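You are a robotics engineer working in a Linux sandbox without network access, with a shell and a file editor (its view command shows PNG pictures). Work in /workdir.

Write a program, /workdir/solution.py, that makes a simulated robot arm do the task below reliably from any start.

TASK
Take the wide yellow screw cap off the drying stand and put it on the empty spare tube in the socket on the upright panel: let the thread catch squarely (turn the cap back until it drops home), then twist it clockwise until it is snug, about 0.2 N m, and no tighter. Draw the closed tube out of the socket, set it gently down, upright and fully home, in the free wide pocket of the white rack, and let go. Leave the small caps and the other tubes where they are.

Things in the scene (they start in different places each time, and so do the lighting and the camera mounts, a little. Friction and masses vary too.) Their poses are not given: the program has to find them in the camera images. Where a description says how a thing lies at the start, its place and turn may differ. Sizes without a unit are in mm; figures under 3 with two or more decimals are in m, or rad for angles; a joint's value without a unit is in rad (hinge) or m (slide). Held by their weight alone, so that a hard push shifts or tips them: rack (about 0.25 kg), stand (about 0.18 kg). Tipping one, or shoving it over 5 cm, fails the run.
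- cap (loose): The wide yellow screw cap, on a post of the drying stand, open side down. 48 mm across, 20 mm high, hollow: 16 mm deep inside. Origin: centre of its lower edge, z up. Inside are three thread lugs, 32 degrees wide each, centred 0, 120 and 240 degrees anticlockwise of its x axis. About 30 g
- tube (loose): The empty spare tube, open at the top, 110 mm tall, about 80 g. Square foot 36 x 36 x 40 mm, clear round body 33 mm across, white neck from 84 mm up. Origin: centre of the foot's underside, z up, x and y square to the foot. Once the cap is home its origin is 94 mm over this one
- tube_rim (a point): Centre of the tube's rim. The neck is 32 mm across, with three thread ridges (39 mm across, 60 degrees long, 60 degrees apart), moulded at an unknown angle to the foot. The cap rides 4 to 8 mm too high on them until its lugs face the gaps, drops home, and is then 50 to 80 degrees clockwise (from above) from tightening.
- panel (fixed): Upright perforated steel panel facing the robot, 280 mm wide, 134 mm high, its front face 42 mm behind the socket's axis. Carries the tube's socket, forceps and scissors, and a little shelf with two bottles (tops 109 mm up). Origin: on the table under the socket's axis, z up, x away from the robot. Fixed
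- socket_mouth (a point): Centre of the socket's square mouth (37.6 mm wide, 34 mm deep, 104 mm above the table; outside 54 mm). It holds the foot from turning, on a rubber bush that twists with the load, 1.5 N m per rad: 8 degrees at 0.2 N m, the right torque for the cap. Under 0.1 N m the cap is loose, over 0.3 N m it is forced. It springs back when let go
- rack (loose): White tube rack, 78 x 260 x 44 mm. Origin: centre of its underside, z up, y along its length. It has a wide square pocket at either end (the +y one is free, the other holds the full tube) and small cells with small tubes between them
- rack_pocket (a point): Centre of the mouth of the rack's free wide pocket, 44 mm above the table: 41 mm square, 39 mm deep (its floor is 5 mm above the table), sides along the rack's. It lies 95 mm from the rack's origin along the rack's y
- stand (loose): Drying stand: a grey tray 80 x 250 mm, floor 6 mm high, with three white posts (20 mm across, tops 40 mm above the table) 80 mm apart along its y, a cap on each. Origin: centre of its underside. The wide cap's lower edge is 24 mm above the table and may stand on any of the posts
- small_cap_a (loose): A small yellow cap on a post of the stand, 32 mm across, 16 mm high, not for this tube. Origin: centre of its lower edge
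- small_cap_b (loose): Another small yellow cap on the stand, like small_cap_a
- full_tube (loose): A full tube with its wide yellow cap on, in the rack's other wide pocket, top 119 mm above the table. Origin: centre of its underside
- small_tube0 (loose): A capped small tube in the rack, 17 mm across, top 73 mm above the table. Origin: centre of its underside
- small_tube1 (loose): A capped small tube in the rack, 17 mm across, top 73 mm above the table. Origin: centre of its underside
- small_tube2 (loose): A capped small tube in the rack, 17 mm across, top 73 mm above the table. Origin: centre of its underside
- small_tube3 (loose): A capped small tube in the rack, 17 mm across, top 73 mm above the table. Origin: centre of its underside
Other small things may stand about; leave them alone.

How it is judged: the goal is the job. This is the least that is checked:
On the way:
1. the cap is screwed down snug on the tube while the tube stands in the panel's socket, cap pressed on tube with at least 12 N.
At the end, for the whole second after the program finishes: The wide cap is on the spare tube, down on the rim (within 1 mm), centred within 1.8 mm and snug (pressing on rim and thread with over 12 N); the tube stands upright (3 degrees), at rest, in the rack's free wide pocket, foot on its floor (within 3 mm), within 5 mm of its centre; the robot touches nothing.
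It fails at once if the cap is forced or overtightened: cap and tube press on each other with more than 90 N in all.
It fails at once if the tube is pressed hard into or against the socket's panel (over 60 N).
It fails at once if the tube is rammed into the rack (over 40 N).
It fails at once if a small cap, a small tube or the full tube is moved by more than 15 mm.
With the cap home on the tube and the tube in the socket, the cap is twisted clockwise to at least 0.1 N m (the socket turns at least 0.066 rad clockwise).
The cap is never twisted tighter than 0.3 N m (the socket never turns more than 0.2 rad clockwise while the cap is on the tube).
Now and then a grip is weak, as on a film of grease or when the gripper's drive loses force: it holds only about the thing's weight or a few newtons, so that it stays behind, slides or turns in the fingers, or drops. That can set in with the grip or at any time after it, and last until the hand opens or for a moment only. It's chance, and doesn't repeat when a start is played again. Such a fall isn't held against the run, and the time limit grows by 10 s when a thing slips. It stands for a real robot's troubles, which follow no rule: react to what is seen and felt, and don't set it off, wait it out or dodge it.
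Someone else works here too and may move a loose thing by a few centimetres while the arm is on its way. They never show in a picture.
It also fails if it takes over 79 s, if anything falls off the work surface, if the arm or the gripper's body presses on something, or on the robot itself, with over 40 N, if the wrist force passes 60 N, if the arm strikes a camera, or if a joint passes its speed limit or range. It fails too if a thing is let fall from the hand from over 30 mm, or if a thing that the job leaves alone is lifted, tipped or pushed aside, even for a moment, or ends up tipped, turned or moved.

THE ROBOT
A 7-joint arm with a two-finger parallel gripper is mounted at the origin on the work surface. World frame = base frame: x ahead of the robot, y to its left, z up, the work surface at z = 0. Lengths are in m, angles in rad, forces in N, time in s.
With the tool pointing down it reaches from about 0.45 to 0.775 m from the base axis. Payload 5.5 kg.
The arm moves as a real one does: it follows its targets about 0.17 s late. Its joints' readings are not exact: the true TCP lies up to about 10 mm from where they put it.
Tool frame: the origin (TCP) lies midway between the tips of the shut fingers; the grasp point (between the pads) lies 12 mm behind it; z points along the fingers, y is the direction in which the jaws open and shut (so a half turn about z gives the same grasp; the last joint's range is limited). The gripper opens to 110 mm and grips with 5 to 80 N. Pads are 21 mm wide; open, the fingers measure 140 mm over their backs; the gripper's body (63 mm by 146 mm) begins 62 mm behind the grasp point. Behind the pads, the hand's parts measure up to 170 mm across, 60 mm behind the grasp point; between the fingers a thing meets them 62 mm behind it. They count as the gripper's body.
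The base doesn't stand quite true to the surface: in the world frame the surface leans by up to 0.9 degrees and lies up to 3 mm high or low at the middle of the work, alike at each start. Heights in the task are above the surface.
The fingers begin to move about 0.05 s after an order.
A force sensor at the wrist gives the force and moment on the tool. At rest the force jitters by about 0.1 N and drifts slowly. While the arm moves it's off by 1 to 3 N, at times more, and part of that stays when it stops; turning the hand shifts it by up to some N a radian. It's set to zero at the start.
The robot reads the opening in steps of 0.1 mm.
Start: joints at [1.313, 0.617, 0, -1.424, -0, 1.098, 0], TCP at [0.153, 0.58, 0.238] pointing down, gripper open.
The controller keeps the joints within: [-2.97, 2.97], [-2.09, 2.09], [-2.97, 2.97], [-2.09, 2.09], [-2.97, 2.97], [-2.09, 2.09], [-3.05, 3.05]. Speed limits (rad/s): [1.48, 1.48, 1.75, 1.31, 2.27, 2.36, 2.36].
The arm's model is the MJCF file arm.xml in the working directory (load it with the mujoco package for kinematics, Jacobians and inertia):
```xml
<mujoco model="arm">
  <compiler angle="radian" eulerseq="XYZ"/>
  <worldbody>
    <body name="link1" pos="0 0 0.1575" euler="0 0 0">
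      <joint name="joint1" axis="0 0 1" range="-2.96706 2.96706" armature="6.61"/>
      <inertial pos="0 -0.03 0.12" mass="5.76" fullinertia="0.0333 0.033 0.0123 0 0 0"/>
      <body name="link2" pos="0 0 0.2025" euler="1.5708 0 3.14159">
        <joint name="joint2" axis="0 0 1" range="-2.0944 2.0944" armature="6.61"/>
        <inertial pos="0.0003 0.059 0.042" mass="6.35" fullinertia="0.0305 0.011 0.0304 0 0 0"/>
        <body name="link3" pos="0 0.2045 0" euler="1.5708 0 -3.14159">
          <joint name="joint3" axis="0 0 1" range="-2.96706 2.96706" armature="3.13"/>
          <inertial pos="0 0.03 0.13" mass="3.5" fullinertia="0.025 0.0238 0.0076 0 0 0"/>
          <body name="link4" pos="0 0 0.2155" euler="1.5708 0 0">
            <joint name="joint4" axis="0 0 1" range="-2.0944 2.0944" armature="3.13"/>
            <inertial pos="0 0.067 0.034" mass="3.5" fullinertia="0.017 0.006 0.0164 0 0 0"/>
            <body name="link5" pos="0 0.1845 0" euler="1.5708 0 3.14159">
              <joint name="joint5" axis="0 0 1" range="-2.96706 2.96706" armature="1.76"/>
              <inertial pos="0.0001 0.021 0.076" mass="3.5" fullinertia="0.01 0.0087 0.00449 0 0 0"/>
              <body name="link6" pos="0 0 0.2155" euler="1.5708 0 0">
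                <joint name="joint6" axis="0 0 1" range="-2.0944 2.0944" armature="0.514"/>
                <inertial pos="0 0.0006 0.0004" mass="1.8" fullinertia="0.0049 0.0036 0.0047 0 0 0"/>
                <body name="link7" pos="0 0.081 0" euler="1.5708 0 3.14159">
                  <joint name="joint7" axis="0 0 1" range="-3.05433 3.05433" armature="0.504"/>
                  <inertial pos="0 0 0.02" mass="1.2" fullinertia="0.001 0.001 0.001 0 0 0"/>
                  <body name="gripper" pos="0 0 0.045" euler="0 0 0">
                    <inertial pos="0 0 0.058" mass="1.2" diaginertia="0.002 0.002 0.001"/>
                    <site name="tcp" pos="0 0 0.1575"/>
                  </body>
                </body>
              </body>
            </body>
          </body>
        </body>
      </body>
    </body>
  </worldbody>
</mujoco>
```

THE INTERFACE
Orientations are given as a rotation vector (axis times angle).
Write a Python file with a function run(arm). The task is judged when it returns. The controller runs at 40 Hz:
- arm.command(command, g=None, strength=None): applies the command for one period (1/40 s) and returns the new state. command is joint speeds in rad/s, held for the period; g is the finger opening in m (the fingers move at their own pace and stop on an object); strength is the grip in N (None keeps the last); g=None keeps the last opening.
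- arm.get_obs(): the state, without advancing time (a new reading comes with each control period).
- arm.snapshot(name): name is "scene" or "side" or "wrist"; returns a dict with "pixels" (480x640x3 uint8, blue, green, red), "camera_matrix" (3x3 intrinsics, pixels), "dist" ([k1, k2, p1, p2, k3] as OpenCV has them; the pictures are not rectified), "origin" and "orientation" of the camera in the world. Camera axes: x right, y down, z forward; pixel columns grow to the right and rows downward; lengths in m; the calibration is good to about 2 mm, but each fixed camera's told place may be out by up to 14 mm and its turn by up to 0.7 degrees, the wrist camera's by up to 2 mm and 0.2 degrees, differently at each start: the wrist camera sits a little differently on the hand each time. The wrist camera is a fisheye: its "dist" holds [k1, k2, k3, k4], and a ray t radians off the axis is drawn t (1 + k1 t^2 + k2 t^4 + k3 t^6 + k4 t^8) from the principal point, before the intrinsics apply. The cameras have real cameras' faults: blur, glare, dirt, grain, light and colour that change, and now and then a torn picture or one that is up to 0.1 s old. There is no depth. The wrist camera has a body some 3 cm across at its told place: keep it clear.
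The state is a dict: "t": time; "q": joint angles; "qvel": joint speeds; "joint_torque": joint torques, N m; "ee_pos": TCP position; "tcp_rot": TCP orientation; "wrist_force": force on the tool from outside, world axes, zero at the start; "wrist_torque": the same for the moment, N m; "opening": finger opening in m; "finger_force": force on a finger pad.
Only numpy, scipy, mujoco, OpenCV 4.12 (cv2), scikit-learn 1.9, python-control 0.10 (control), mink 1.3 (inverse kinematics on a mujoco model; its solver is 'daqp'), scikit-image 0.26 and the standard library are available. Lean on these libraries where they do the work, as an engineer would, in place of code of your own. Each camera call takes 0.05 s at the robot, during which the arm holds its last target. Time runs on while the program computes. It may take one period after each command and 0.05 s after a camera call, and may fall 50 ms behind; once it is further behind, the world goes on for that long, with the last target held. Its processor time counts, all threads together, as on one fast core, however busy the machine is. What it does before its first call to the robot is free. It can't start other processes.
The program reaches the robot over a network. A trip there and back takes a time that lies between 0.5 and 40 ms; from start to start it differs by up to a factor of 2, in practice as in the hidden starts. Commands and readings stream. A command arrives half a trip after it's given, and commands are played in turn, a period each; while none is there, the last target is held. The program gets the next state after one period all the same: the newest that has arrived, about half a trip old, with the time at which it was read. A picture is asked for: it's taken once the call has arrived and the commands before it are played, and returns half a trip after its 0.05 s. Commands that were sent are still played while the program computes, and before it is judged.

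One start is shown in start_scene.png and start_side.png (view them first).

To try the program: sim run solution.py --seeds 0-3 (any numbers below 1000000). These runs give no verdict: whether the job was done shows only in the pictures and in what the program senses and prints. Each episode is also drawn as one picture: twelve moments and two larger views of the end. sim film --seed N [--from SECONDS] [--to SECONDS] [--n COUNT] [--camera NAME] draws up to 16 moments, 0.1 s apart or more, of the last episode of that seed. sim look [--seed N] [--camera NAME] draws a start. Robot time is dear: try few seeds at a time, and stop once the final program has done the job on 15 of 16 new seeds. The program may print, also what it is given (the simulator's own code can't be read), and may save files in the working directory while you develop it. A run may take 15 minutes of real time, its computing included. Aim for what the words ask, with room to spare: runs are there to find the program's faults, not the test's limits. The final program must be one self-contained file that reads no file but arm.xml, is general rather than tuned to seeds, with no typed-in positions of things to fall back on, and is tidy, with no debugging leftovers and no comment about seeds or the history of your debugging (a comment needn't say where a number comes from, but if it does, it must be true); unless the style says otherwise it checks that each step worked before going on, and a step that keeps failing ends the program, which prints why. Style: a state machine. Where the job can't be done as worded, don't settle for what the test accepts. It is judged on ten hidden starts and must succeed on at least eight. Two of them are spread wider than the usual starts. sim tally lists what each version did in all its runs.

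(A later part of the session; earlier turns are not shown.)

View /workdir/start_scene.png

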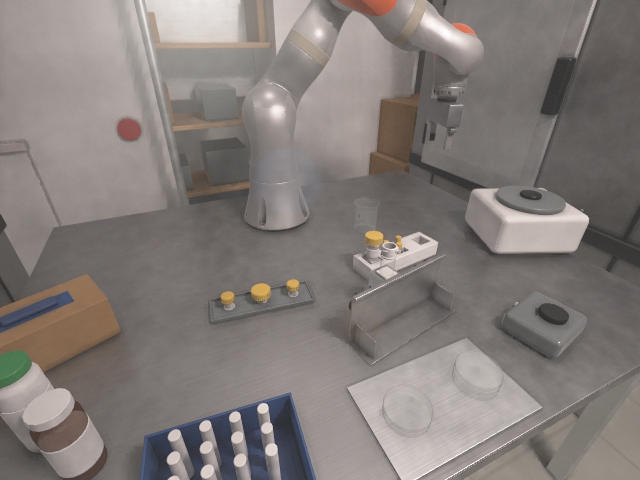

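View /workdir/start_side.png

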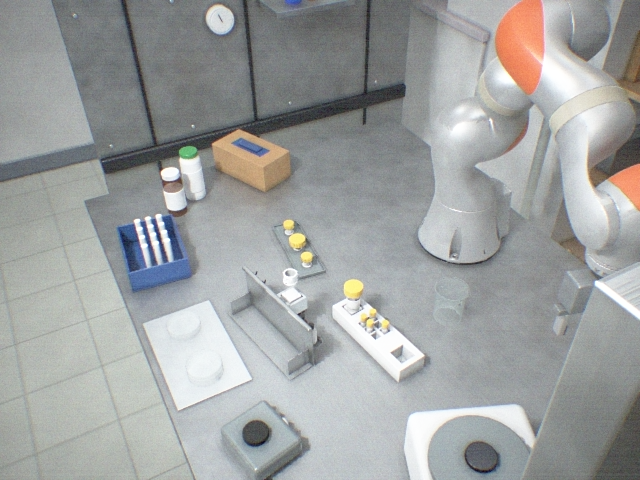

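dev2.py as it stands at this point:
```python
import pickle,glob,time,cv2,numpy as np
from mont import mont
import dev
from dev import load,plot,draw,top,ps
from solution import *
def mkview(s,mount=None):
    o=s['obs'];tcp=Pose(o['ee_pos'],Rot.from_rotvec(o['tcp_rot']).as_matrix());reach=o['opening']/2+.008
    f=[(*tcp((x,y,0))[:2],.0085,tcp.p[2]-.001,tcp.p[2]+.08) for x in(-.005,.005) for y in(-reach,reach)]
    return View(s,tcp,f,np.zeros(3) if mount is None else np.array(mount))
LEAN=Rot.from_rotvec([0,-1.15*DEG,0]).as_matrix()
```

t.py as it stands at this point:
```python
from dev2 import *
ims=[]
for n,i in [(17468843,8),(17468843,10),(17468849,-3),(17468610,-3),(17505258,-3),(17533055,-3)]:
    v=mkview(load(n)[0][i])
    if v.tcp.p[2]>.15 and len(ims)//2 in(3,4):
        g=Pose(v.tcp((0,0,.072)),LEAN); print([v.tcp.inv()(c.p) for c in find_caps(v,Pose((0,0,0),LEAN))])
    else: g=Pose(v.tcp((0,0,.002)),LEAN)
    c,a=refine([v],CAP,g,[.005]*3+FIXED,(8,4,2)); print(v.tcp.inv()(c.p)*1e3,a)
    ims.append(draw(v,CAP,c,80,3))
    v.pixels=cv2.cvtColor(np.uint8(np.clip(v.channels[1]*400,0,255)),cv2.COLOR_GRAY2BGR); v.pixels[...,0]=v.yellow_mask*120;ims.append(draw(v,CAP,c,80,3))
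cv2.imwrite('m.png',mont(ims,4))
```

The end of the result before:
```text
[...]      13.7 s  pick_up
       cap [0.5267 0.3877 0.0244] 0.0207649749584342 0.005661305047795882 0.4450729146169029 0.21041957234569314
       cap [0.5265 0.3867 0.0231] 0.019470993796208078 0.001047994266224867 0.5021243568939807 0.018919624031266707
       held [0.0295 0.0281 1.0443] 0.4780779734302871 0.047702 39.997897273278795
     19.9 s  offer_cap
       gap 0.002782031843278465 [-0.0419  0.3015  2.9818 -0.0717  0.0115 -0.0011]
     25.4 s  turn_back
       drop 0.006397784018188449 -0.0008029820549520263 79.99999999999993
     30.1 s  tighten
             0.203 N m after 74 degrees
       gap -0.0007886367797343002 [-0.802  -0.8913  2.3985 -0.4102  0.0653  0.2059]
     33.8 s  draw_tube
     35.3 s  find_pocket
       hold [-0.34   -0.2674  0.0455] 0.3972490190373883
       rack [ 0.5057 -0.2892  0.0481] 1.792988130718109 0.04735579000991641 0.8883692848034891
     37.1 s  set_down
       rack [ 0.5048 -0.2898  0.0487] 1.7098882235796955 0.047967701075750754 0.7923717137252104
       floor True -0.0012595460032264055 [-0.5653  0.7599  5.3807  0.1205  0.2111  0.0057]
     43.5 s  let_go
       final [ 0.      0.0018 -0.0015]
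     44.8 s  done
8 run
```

```bash
cd /workdir; cat > t.py <<'E'
from dev2 import *
ims=[]
def at(n,t):
    S=load(n)[0]; return min(S,key=lambda s:abs(s['obs']['t']-t))
for n,t,z in [(17917414,20,.001),(17917414,22,.04),(17849701,30.3,.001),(17849731,31.5,.001)]:
    v=mkview(at(n,t))
    g=Pose(v.tcp((0,0,z)),LEAN)
    c,a=refine([v],CAP,g,[.005,.005,1e-4]+FIXED,(10,5,2)); print(v.tcp.inv()(c.p)*1e3,a)
    ims.append(draw(v,CAP,c,80,3))
    v.pixels=cv2.cvtColor(np.uint8(np.clip(v.channels[1]*400,0,255)),cv2.COLOR_GRAY2BGR); v.pixels[...,0]=v.yellow_mask*120;ims.append(draw(v,CAP,c,80,3))
S=load(17925389)[0]
for i in (0,1,5,6,7):
    v=mkview(S[i]); print(i,[c.p for c in find_caps(v,Pose((0,0,0),LEAN))]); im=v.pixels.copy(); im[cv2.morphologyEx(v.yellow_mask,cv2.MORPH_GRADIENT,np.ones((2,2)))>0]=(255,0,0); ims.append(im)
cv2.imwrite('m.png',np.vstack([mont(ims[:8],4),mont(ims[8:],3)]))
plot(load(17849682)[1],20,28)
E
python t.py
```

View /workdir/m.png

View /workdir/m2.png

```text
[ 0.02 -0.63  1.02] 0.26320844752202366
[ 0.39 -0.76 39.97] 0.4033672448799418
[-0.47 -1.67  1.06] 0.3135603630732507
[ 3.   -0.44  0.95] 0.22467225544639238
0 [array([0.53, 0.39, 0.03])]
1 [array([0.53, 0.39, 0.02])]
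5 []
6 [array([0.53, 0.39, 0.02])]
7 [array([ 0.52, -0.47,  0.11]), array([0.53, 0.39, 0.02])]
```

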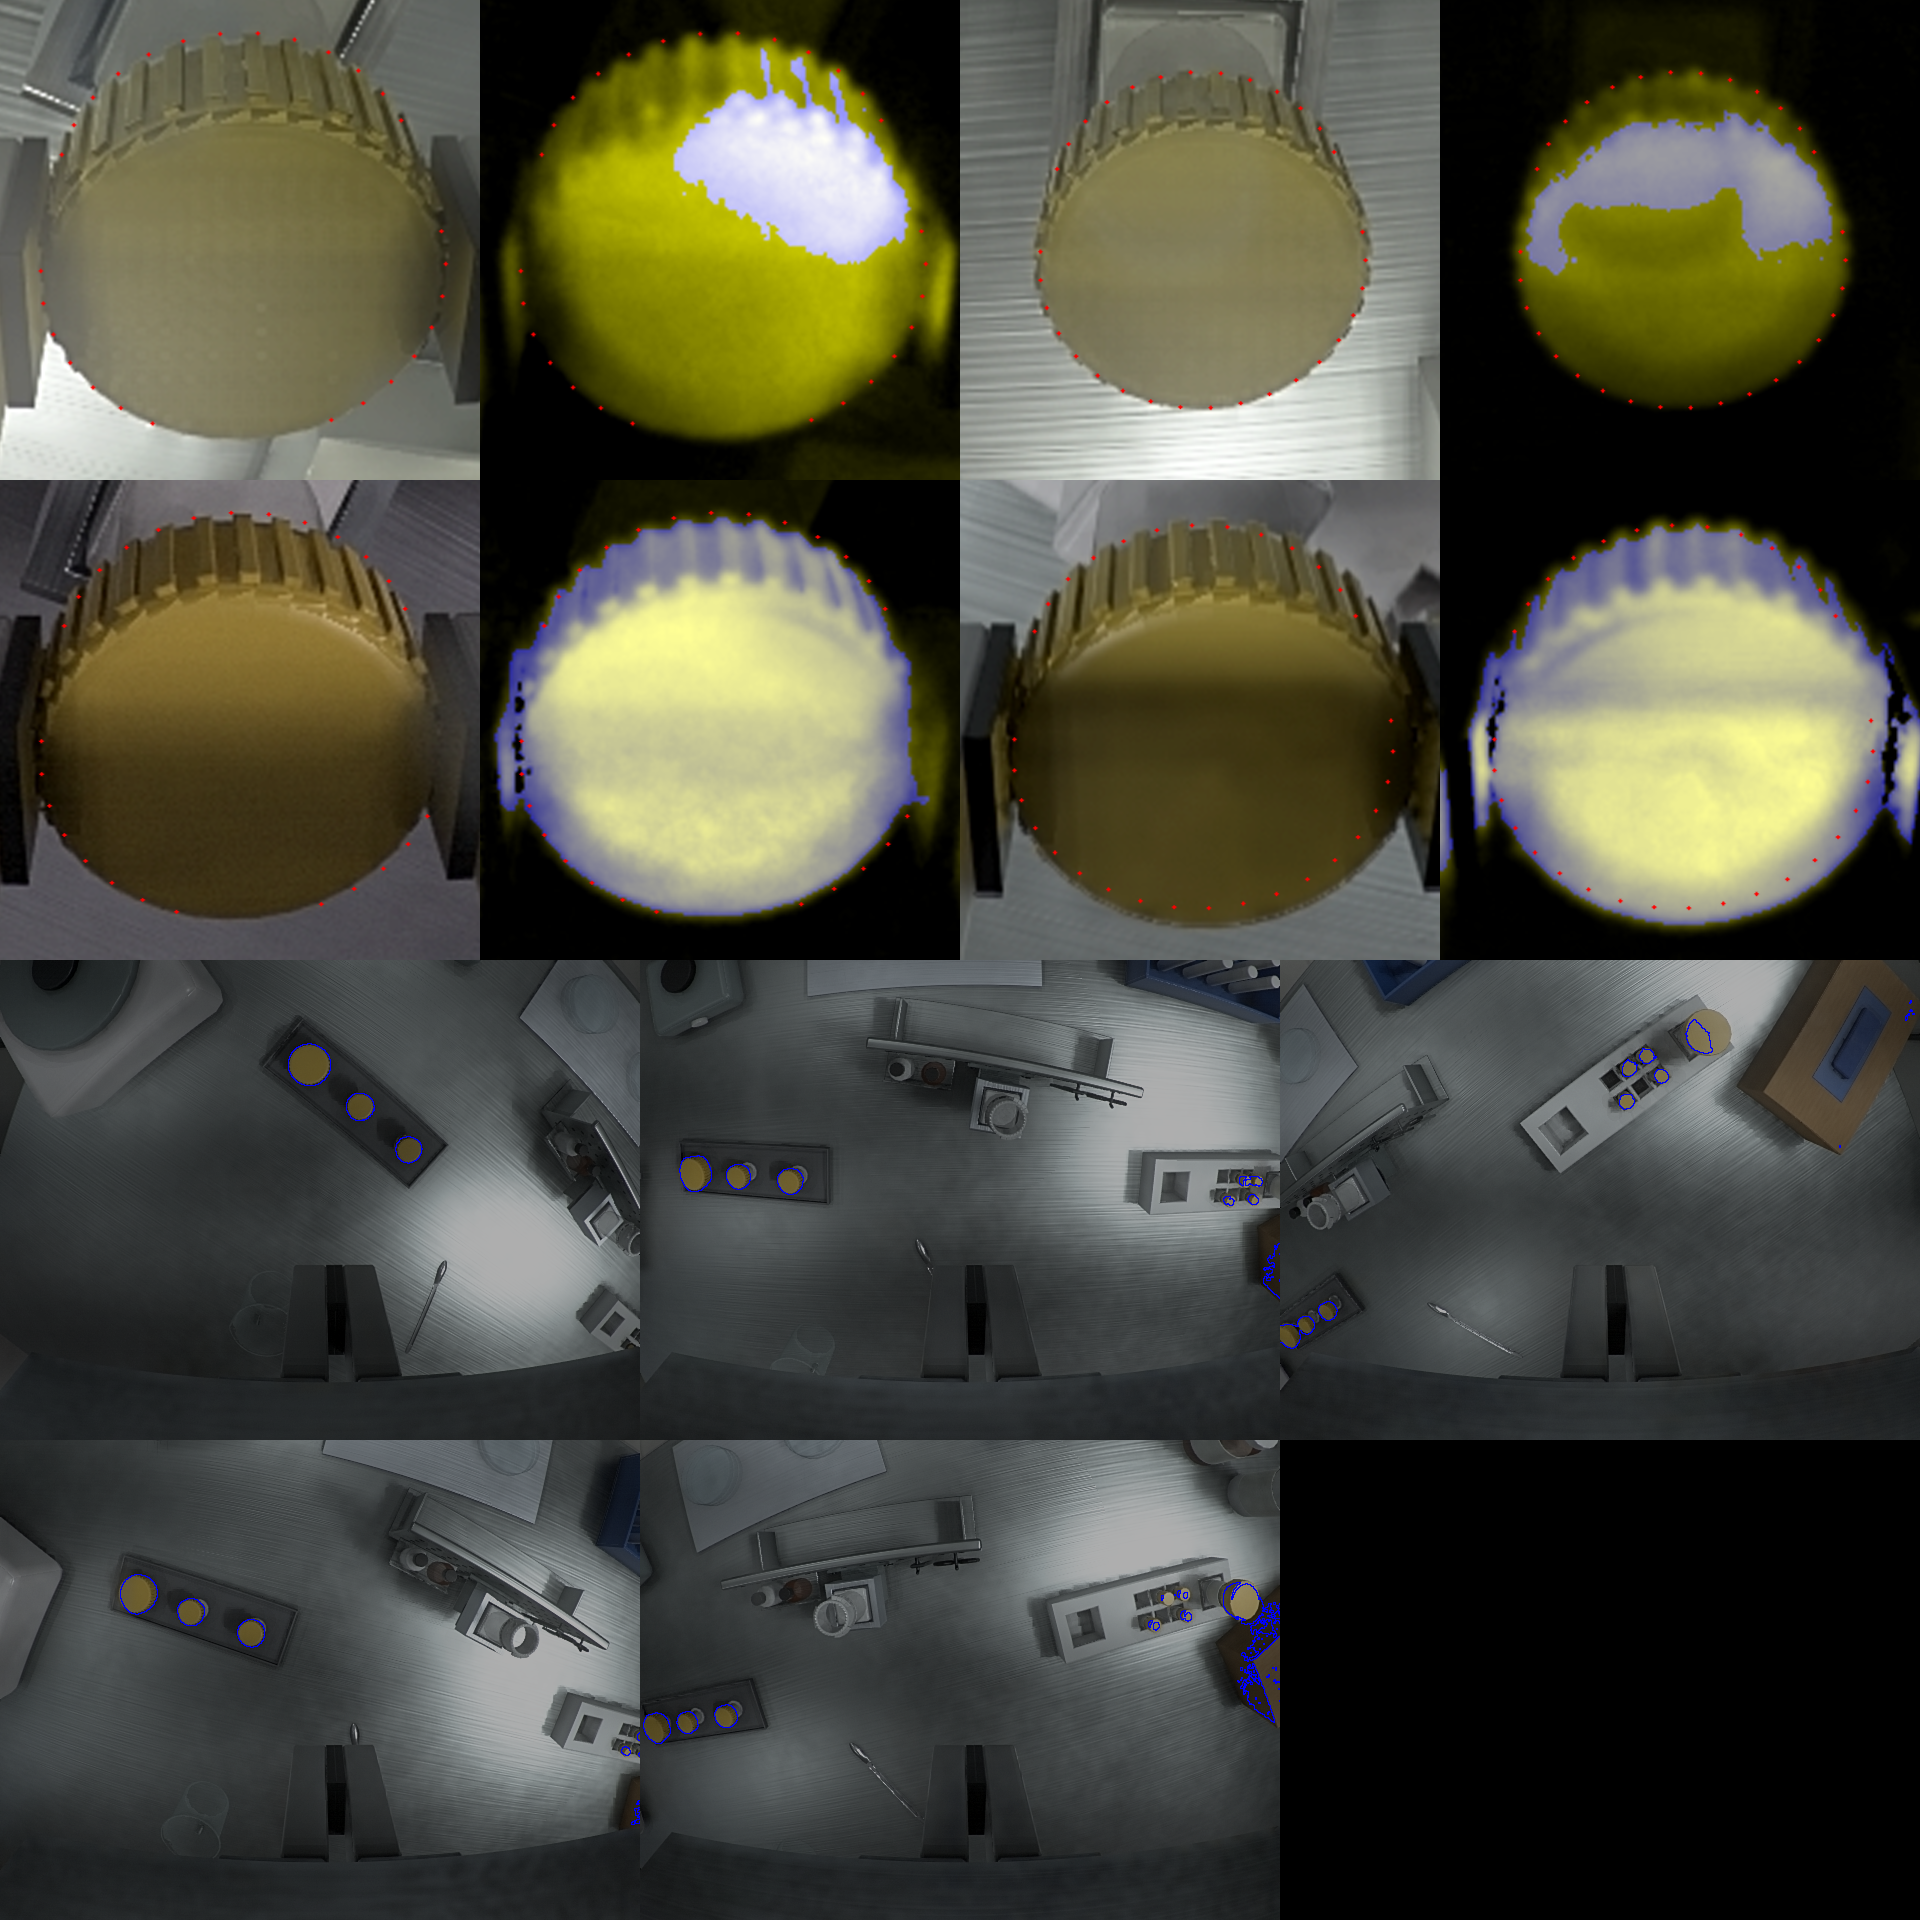

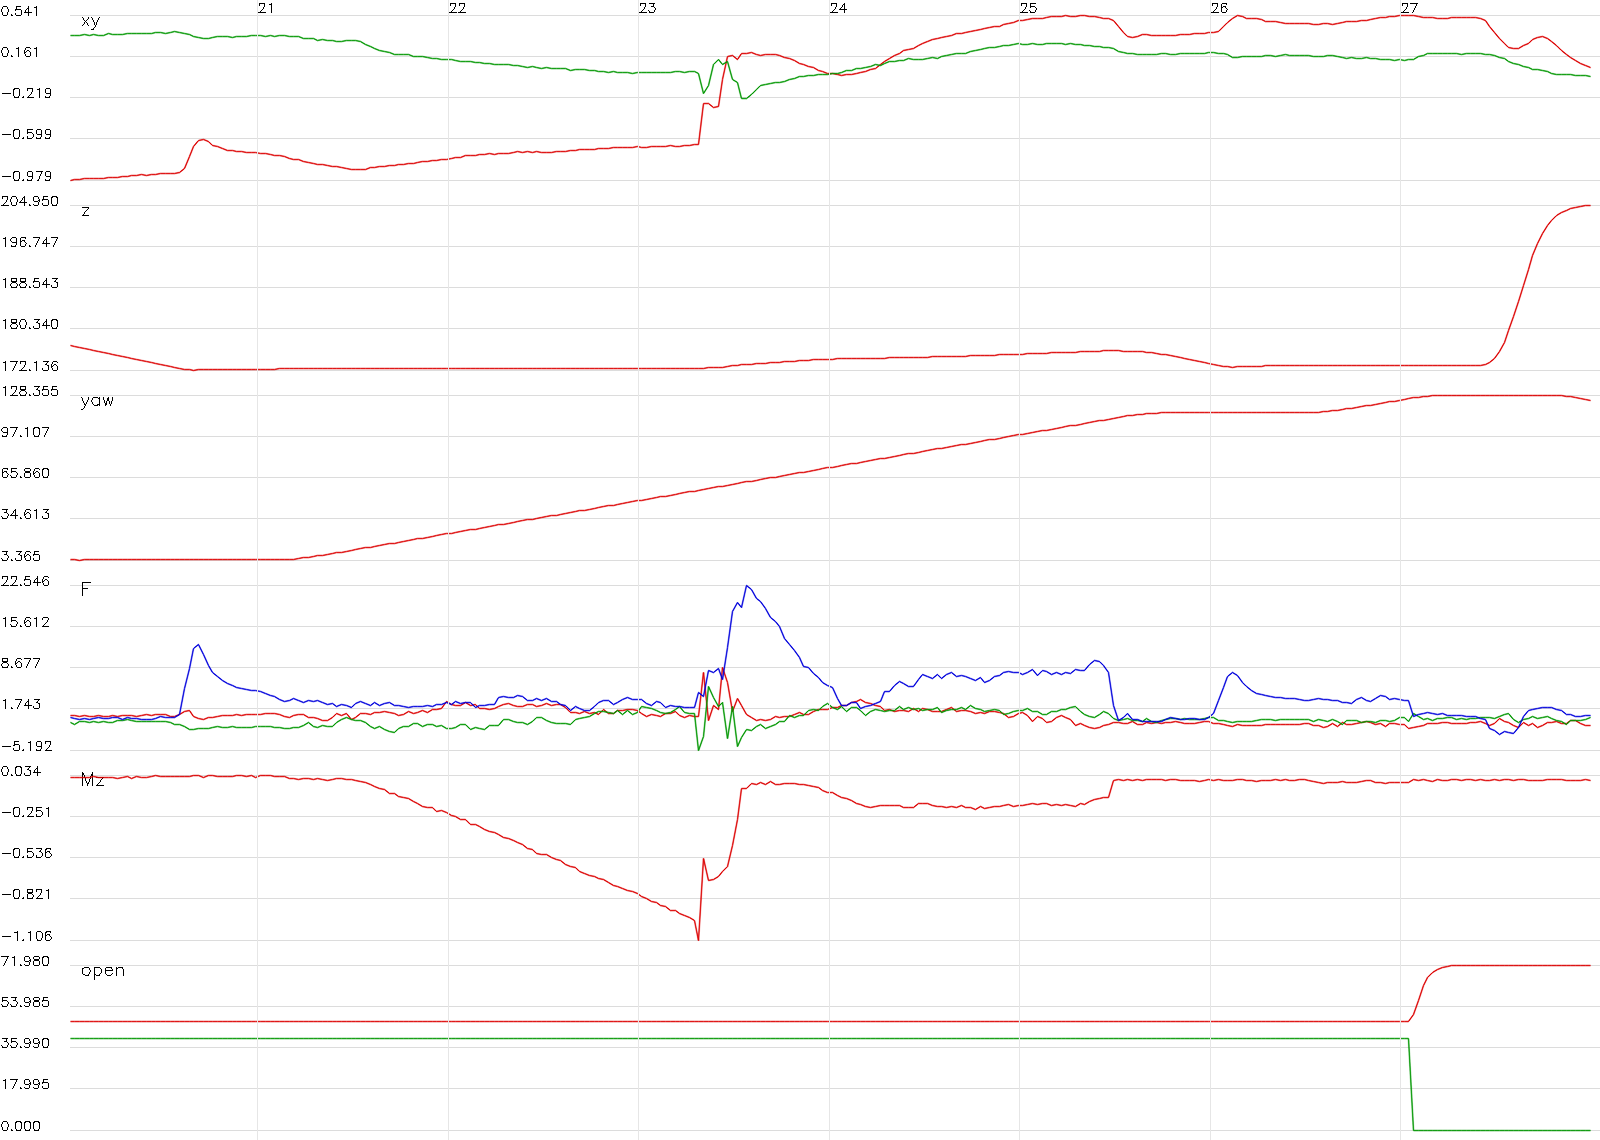

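```bash
cd /workdir; sim film --seed 15 --from 19 --to 28 --n 16 --camera wrist; cat > t.py <<'E'
from dev2 import *
S,L=load(17849682)
ims=[cv2.resize(cv2.normalize(s['pixels'][180:440,200:460],None,0,255,cv2.NORM_MINMAX),None,fx=2,fy=2) for s in S if 14<s['obs']['t']<37]
print([round(s['obs']['t'],1) for s in S if 14<s['obs']['t']<37])
cv2.imwrite('m.png',mont(ims,4))
for c,g,o in L[::4]:
    if 18.5<o['t']<22.3: print(round(o['t'],2),o['ee_pos']*1e3,o['wrist_force'],o['wrist_torque'],o['opening'])
E
python t.py
```

View /workdir/m.png

```text
picture: /workdir/pics/part_0_15.png
[14.1, 15.6, 16.3, 17.7, 30.0, 31.5, 32.1, 36.0, 36.5, 37.0]
18.59 [616.4   34.34 188.07] [ 0.14 -0.57  0.17] [-0.    0.02  0.02] 0.047824
18.69 [616.41  34.35 187.56] [ 0.53 -0.74  0.36] [-0.    0.02  0.01] 0.047945999999999996
18.79 [616.42  34.35 186.84] [ 0.21 -0.54  0.25] [-0.01  0.01  0.02] 0.047458
18.89 [616.43  34.36 186.07] [-0.07  0.11  0.21] [-0.01  0.02  0.02] 0.047458
18.99 [616.44  34.36 185.28] [-0.04 -1.02  0.11] [-0.01  0.02  0.02] 0.047458
19.09 [616.45  34.37 184.48] [ 0.3  -0.53 -0.23] [-0.01  0.01  0.02] 0.047458
19.19 [616.46  34.37 183.68] [ 0.15 -0.67  0.18] [-0.    0.01  0.02] 0.047458
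19.29 [616.47  34.38 182.87] [-0.06 -0.61  0.04] [-0.01  0.01  0.02] 0.047458
19.39 [616.49  34.38 182.08] [ 0.59 -0.29  0.25] [-0.02 -0.02  0.02] 0.047458
19.49 [616.51  34.39 181.28] [ 0.87 -0.49 -0.03] [-0.02 -0.01  0.01] 0.047458
19.59 [616.52  34.39 180.48] [ 0.2  -0.32 -0.12] [-0.01 -0.02  0.02] 0.047458
19.69 [616.53  34.4  179.69] [ 0.55 -0.46  0.15] [-0.02 -0.01  0.02] 0.047458
19.79 [616.54  34.4  178.88] [ 0.17 -0.61  0.23] [-0.01 -0.02  0.01] 0.047458
19.89 [616.56  34.41 178.09] [ 0.34 -0.54 -0.01] [-0.02 -0.02  0.02] 0.047458
19.99 [616.57  34.41 177.28] [ 0.38 -0.39  0.25] [-0.02 -0.02  0.02] 0.047458
20.09 [616.58  34.42 176.48] [ 0.59 -0.33  0.03] [-0.01 -0.02  0.02] 0.047458
20.19 [616.59  34.42 175.68] [ 0.45 -0.45  0.13] [-0.02 -0.01  0.02] 0.047458
20.29 [616.61  34.43 174.88] [ 0.6  -0.26 -0.01] [-0.02 -0.02  0.02] 0.047458
20.39 [616.62  34.43 174.09] [ 0.68 -0.35 -0.12] [-0.01 -0.01  0.02] 0.047458
20.49 [616.63  34.44 173.28] [ 0.72 -0.44  0.41] [-0.01 -0.01  0.02] 0.047458
20.59 [616.64  34.44 172.49] [ 0.75 -0.86  0.74] [-0.02 -0.03  0.02] 0.047458
20.69 [616.94  34.4  172.14] [ 0.13 -1.58 12.6 ] [-0.29  0.03  0.03] 0.047458
20.79 [616.88  34.4  172.26] [ 0.41 -1.29  7.1 ] [-0.18 -0.01  0.02] 0.047458
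20.89 [616.84  34.4  172.29] [ 0.81 -1.4   5.29] [-0.16 -0.08  0.03] 0.047458
20.99 [616.82  34.41 172.31] [ 0.85 -1.28  4.76] [-0.15 -0.09  0.02] 0.047458
21.09 [616.8   34.41 172.33] [ 0.93 -1.36  3.8 ] [-0.12 -0.11  0.03] 0.047458
21.19 [616.76  34.41 172.35] [ 0.57 -1.48  3.42] [-0.11 -0.07  0.01] 0.047458
21.29 [616.72  34.39 172.35] [ 0.33 -1.31  3.04] [-0.14 -0.02  0.01] 0.047458
21.39 [616.7   34.37 172.36] [ 0.31 -1.21  2.56] [-0.11 -0.03  0.  ] 0.047458
21.49 [616.66  34.37 172.36] [0.01 0.02 1.95] [-0.04  0.01  0.  ] 0.047458
21.59 [616.68  34.32 172.37] [ 0.84 -1.17  2.36] [-0.22 -0.07 -0.03] 0.047458
21.69 [616.7   34.25 172.38] [ 1.11 -2.02  2.77] [-0.25 -0.14 -0.09] 0.047458
21.79 [616.72  34.24 172.38] [ 1.25 -1.21  1.91] [-0.26 -0.21 -0.13] 0.047458
21.89 [616.74  34.21 172.38] [ 1.04 -0.94  2.22] [-0.25 -0.29 -0.19] 0.047458
21.99 [616.76  34.19 172.38] [ 2.92 -1.51  2.75] [-0.22 -0.35 -0.22] 0.047458
22.09 [616.79  34.18 172.39] [ 2.79 -0.94  2.84] [-0.18 -0.4  -0.27] 0.047458
22.19 [616.81  34.16 172.39] [ 1.79 -1.76  2.33] [-0.15 -0.39 -0.34] 0.047458
22.29 [616.82  34.15 172.38] [ 2.43 -0.04  3.75] [-0.09 -0.35 -0.4 ] 0.047458
```

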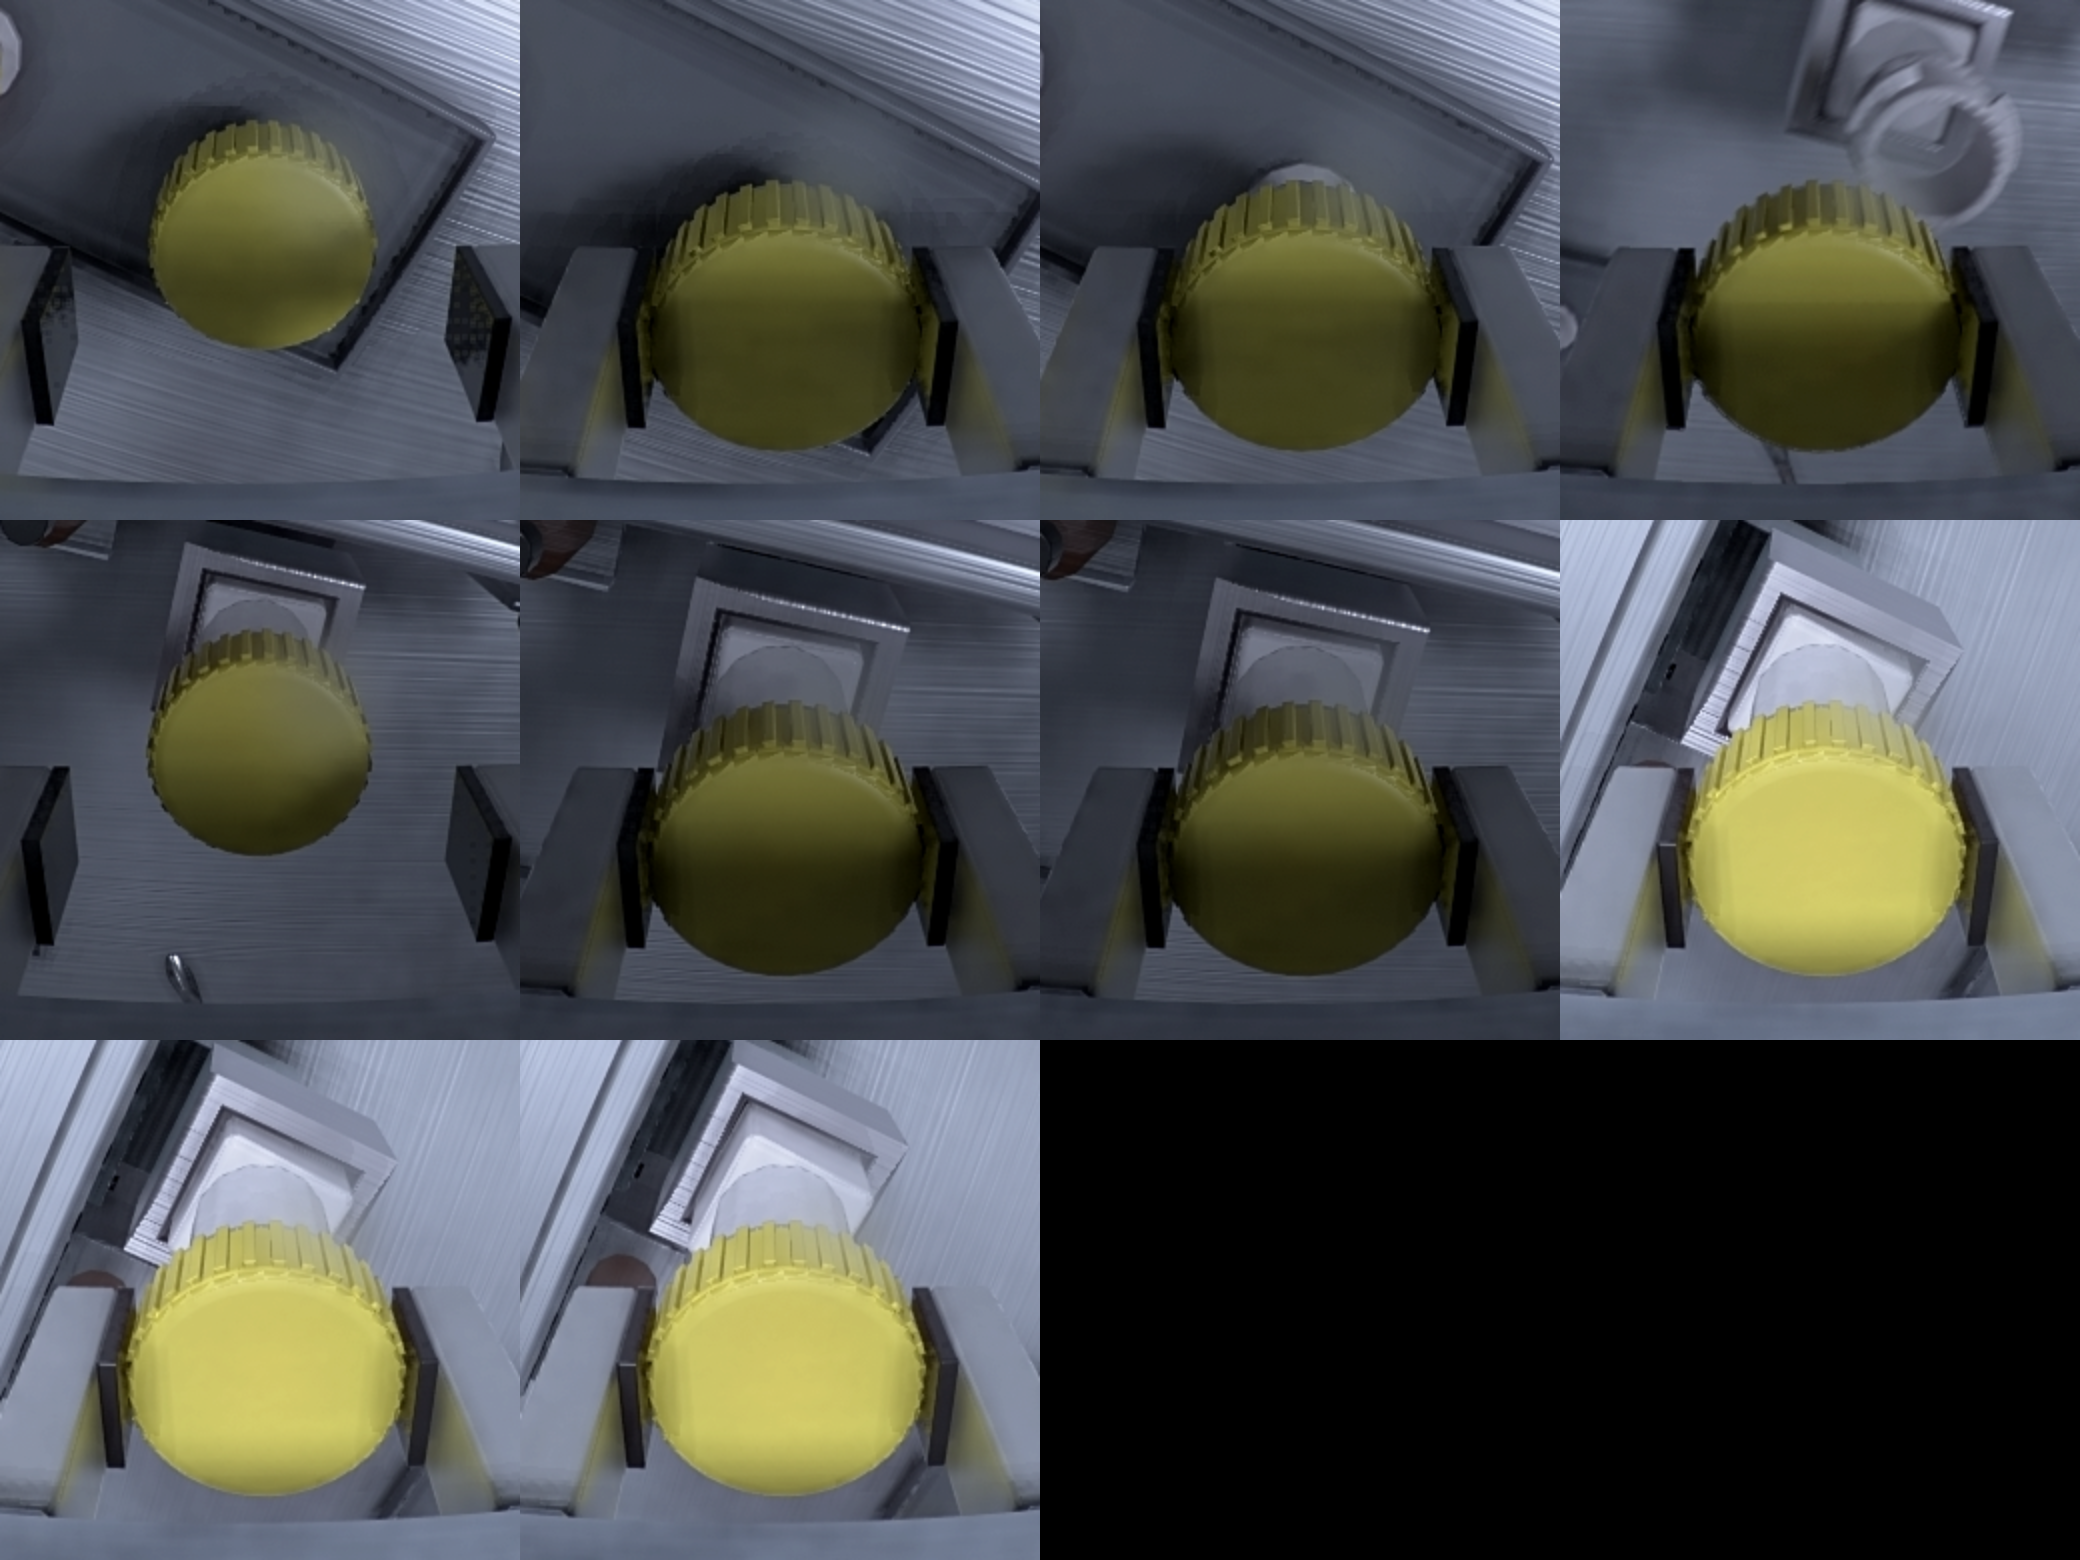

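View /workdir/pics/part_0_15.png

```bash
cd /workdir; cat > t.py <<'E'
from dev2 import *
S,L=load(17849682)
for c,g,o in L:
    if 18.3<o['t']<18.95: print(round(o['t'],2),o['wrist_force'],o['opening'],o['finger_force'])
for f in sorted(glob.glob('d/r*.pkl')):
    S,L=pickle.load(open(f,'rb'))
    op=np.array([o['opening'] for c,g,o in L]);g=np.array([g for c,g,o in L]);ff=np.array([o['finger_force'] for c,g,o in L]);t=np.array([o['t'] for c,g,o in L])
    hold=np.convolve((g==.03)*1.,np.ones(18),'full')[:len(g)]>=18
    k=np.flatnonzero(hold[1:]&(np.abs(np.diff(op))>1e-5))
    print(f,[(round(t[i],1),round((op[i+1]-op[i])*1e3,1)) for i in k][:10],ff[hold].min() if hold.any() else 0)
E
python t.py | sed 's/np.float64//g'
```

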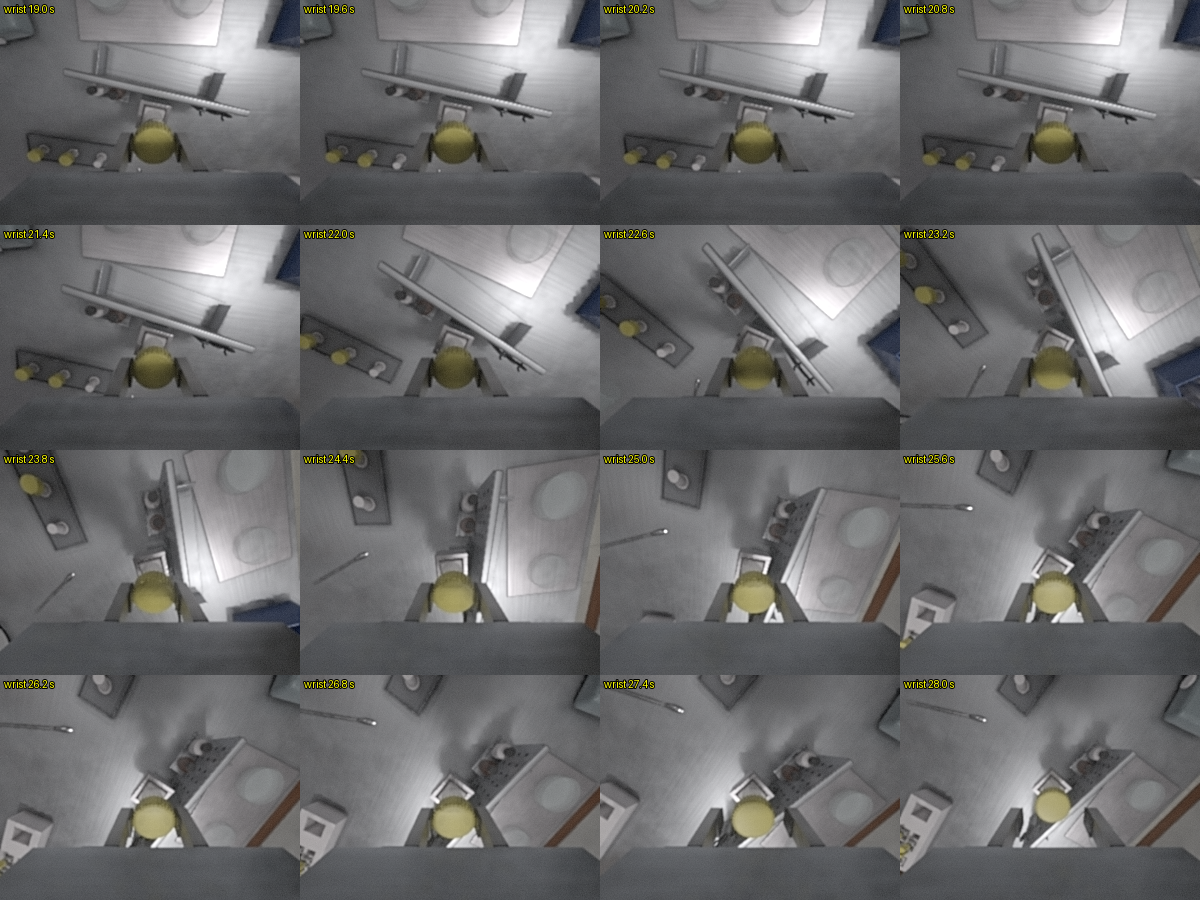

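```text
18.32 [ 0.26 -0.85  0.15] 0.04758 39.997910451529606
18.34 [ 0.39 -0.72  0.23] 0.04758 39.99796824999066
18.37 [ 0.41 -0.74  0.25] 0.04758 39.998031077266205
18.39 [ 0.46 -0.8   0.18] 0.04758 39.99812494366779
18.42 [ 0.42 -0.84  0.04] 0.04758 39.99803496666573
18.44 [ 0.41 -0.82  0.13] 0.04758 39.99804054696142
18.47 [ 0.44 -0.68  0.16] 0.04758 39.998235205202946
18.49 [ 0.38 -0.67  0.17] 0.04758 39.997852674459864
18.52 [ 0.42 -0.75  0.07] 0.04758 39.99802604736033
18.54 [ 0.44 -0.75  0.23] 0.04758 39.99805020295753
18.57 [ 0.32 -0.65  0.18] 0.047702 29.96726119370578
18.59 [ 0.14 -0.57  0.17] 0.047824 12.657357629630042
18.62 [ 0.2 -0.5  0.2] 0.047945999999999996 5.343166842146729
18.64 [ 0.38 -0.43  0.23] 0.047945999999999996 3.067144197225389
18.67 [ 0.47 -0.68  0.28] 0.047945999999999996 2.534829641294891
18.69 [ 0.53 -0.74  0.36] 0.047945999999999996 2.374965139638334
18.72 [ 0.52 -0.52 -0.02] 0.047458 40.02185522978834
18.74 [ 0.41 -0.7   0.28] 0.047458 40.000533876227564
18.77 [ 0.28 -0.76 -0.03] 0.047458 40.00003114604624
18.79 [ 0.21 -0.54  0.25] 0.047458 39.999692835408496
18.82 [ 0.37 -0.47  0.15] 0.047458 39.999976129547576
18.84 [ 0.24 -0.24  0.3 ] 0.047458 40.000122514684335
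18.87 [-0.02 -0.53  0.16] 0.047458 39.999928770266706
18.89 [-0.07  0.11  0.21] 0.047458 39.999818732685526
18.92 [-0.21 -0.4   0.06] 0.047458 39.99980830660206
18.94 [ 0.06 -0.57  0.21] 0.047458 40.000118733223644
d/r17052071.pkl [] 39.99863277174882
d/r17052072.pkl [((18.4), (0.2)), ((18.4), (0.2)), ((18.5), (0.2)), ((18.5), (0.1)), ((18.5), (-0.2)), ((18.6), (-0.7))] 2.4197074081166647
d/r17323766.pkl [] 39.99223448437988
d/r17323767.pkl [] 39.998199398760335
d/r17323770.pkl [] 39.98627984596169
d/r17323772.pkl [] 39.99723775414168
d/r17468602.pkl [] 39.99478160880976
d/r17468610.pkl [] 39.99080025817019
d/r17468843.pkl [((16.4), (0.1))] 29.29204090036592
d/r17468849.pkl [] 39.9983561438421
d/r17492427.pkl [] 39.991659670486115
d/r17505258.pkl [] 39.97218829492269
d/r17533055.pkl [] 39.998993296176195
d/r17535698.pkl [] 39.99327084165998
d/r17849682.pkl [((18.5), (0.1)), ((18.6), (0.1)), ((18.6), (0.1)), ((18.7), (-0.5))] 2.374965139638334
d/r17849701.pkl [] 39.985989021588466
d/r17849731.pkl [] 39.99752241841634
d/r17849738.pkl [] 39.95991168043929
d/r17910008.pkl [] 39.98600912571419
d/r17913254.pkl [] 39.97200710331526
d/r17917414.pkl [] 39.99438440772688
d/r17925389.pkl [] 39.985661188547965
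```

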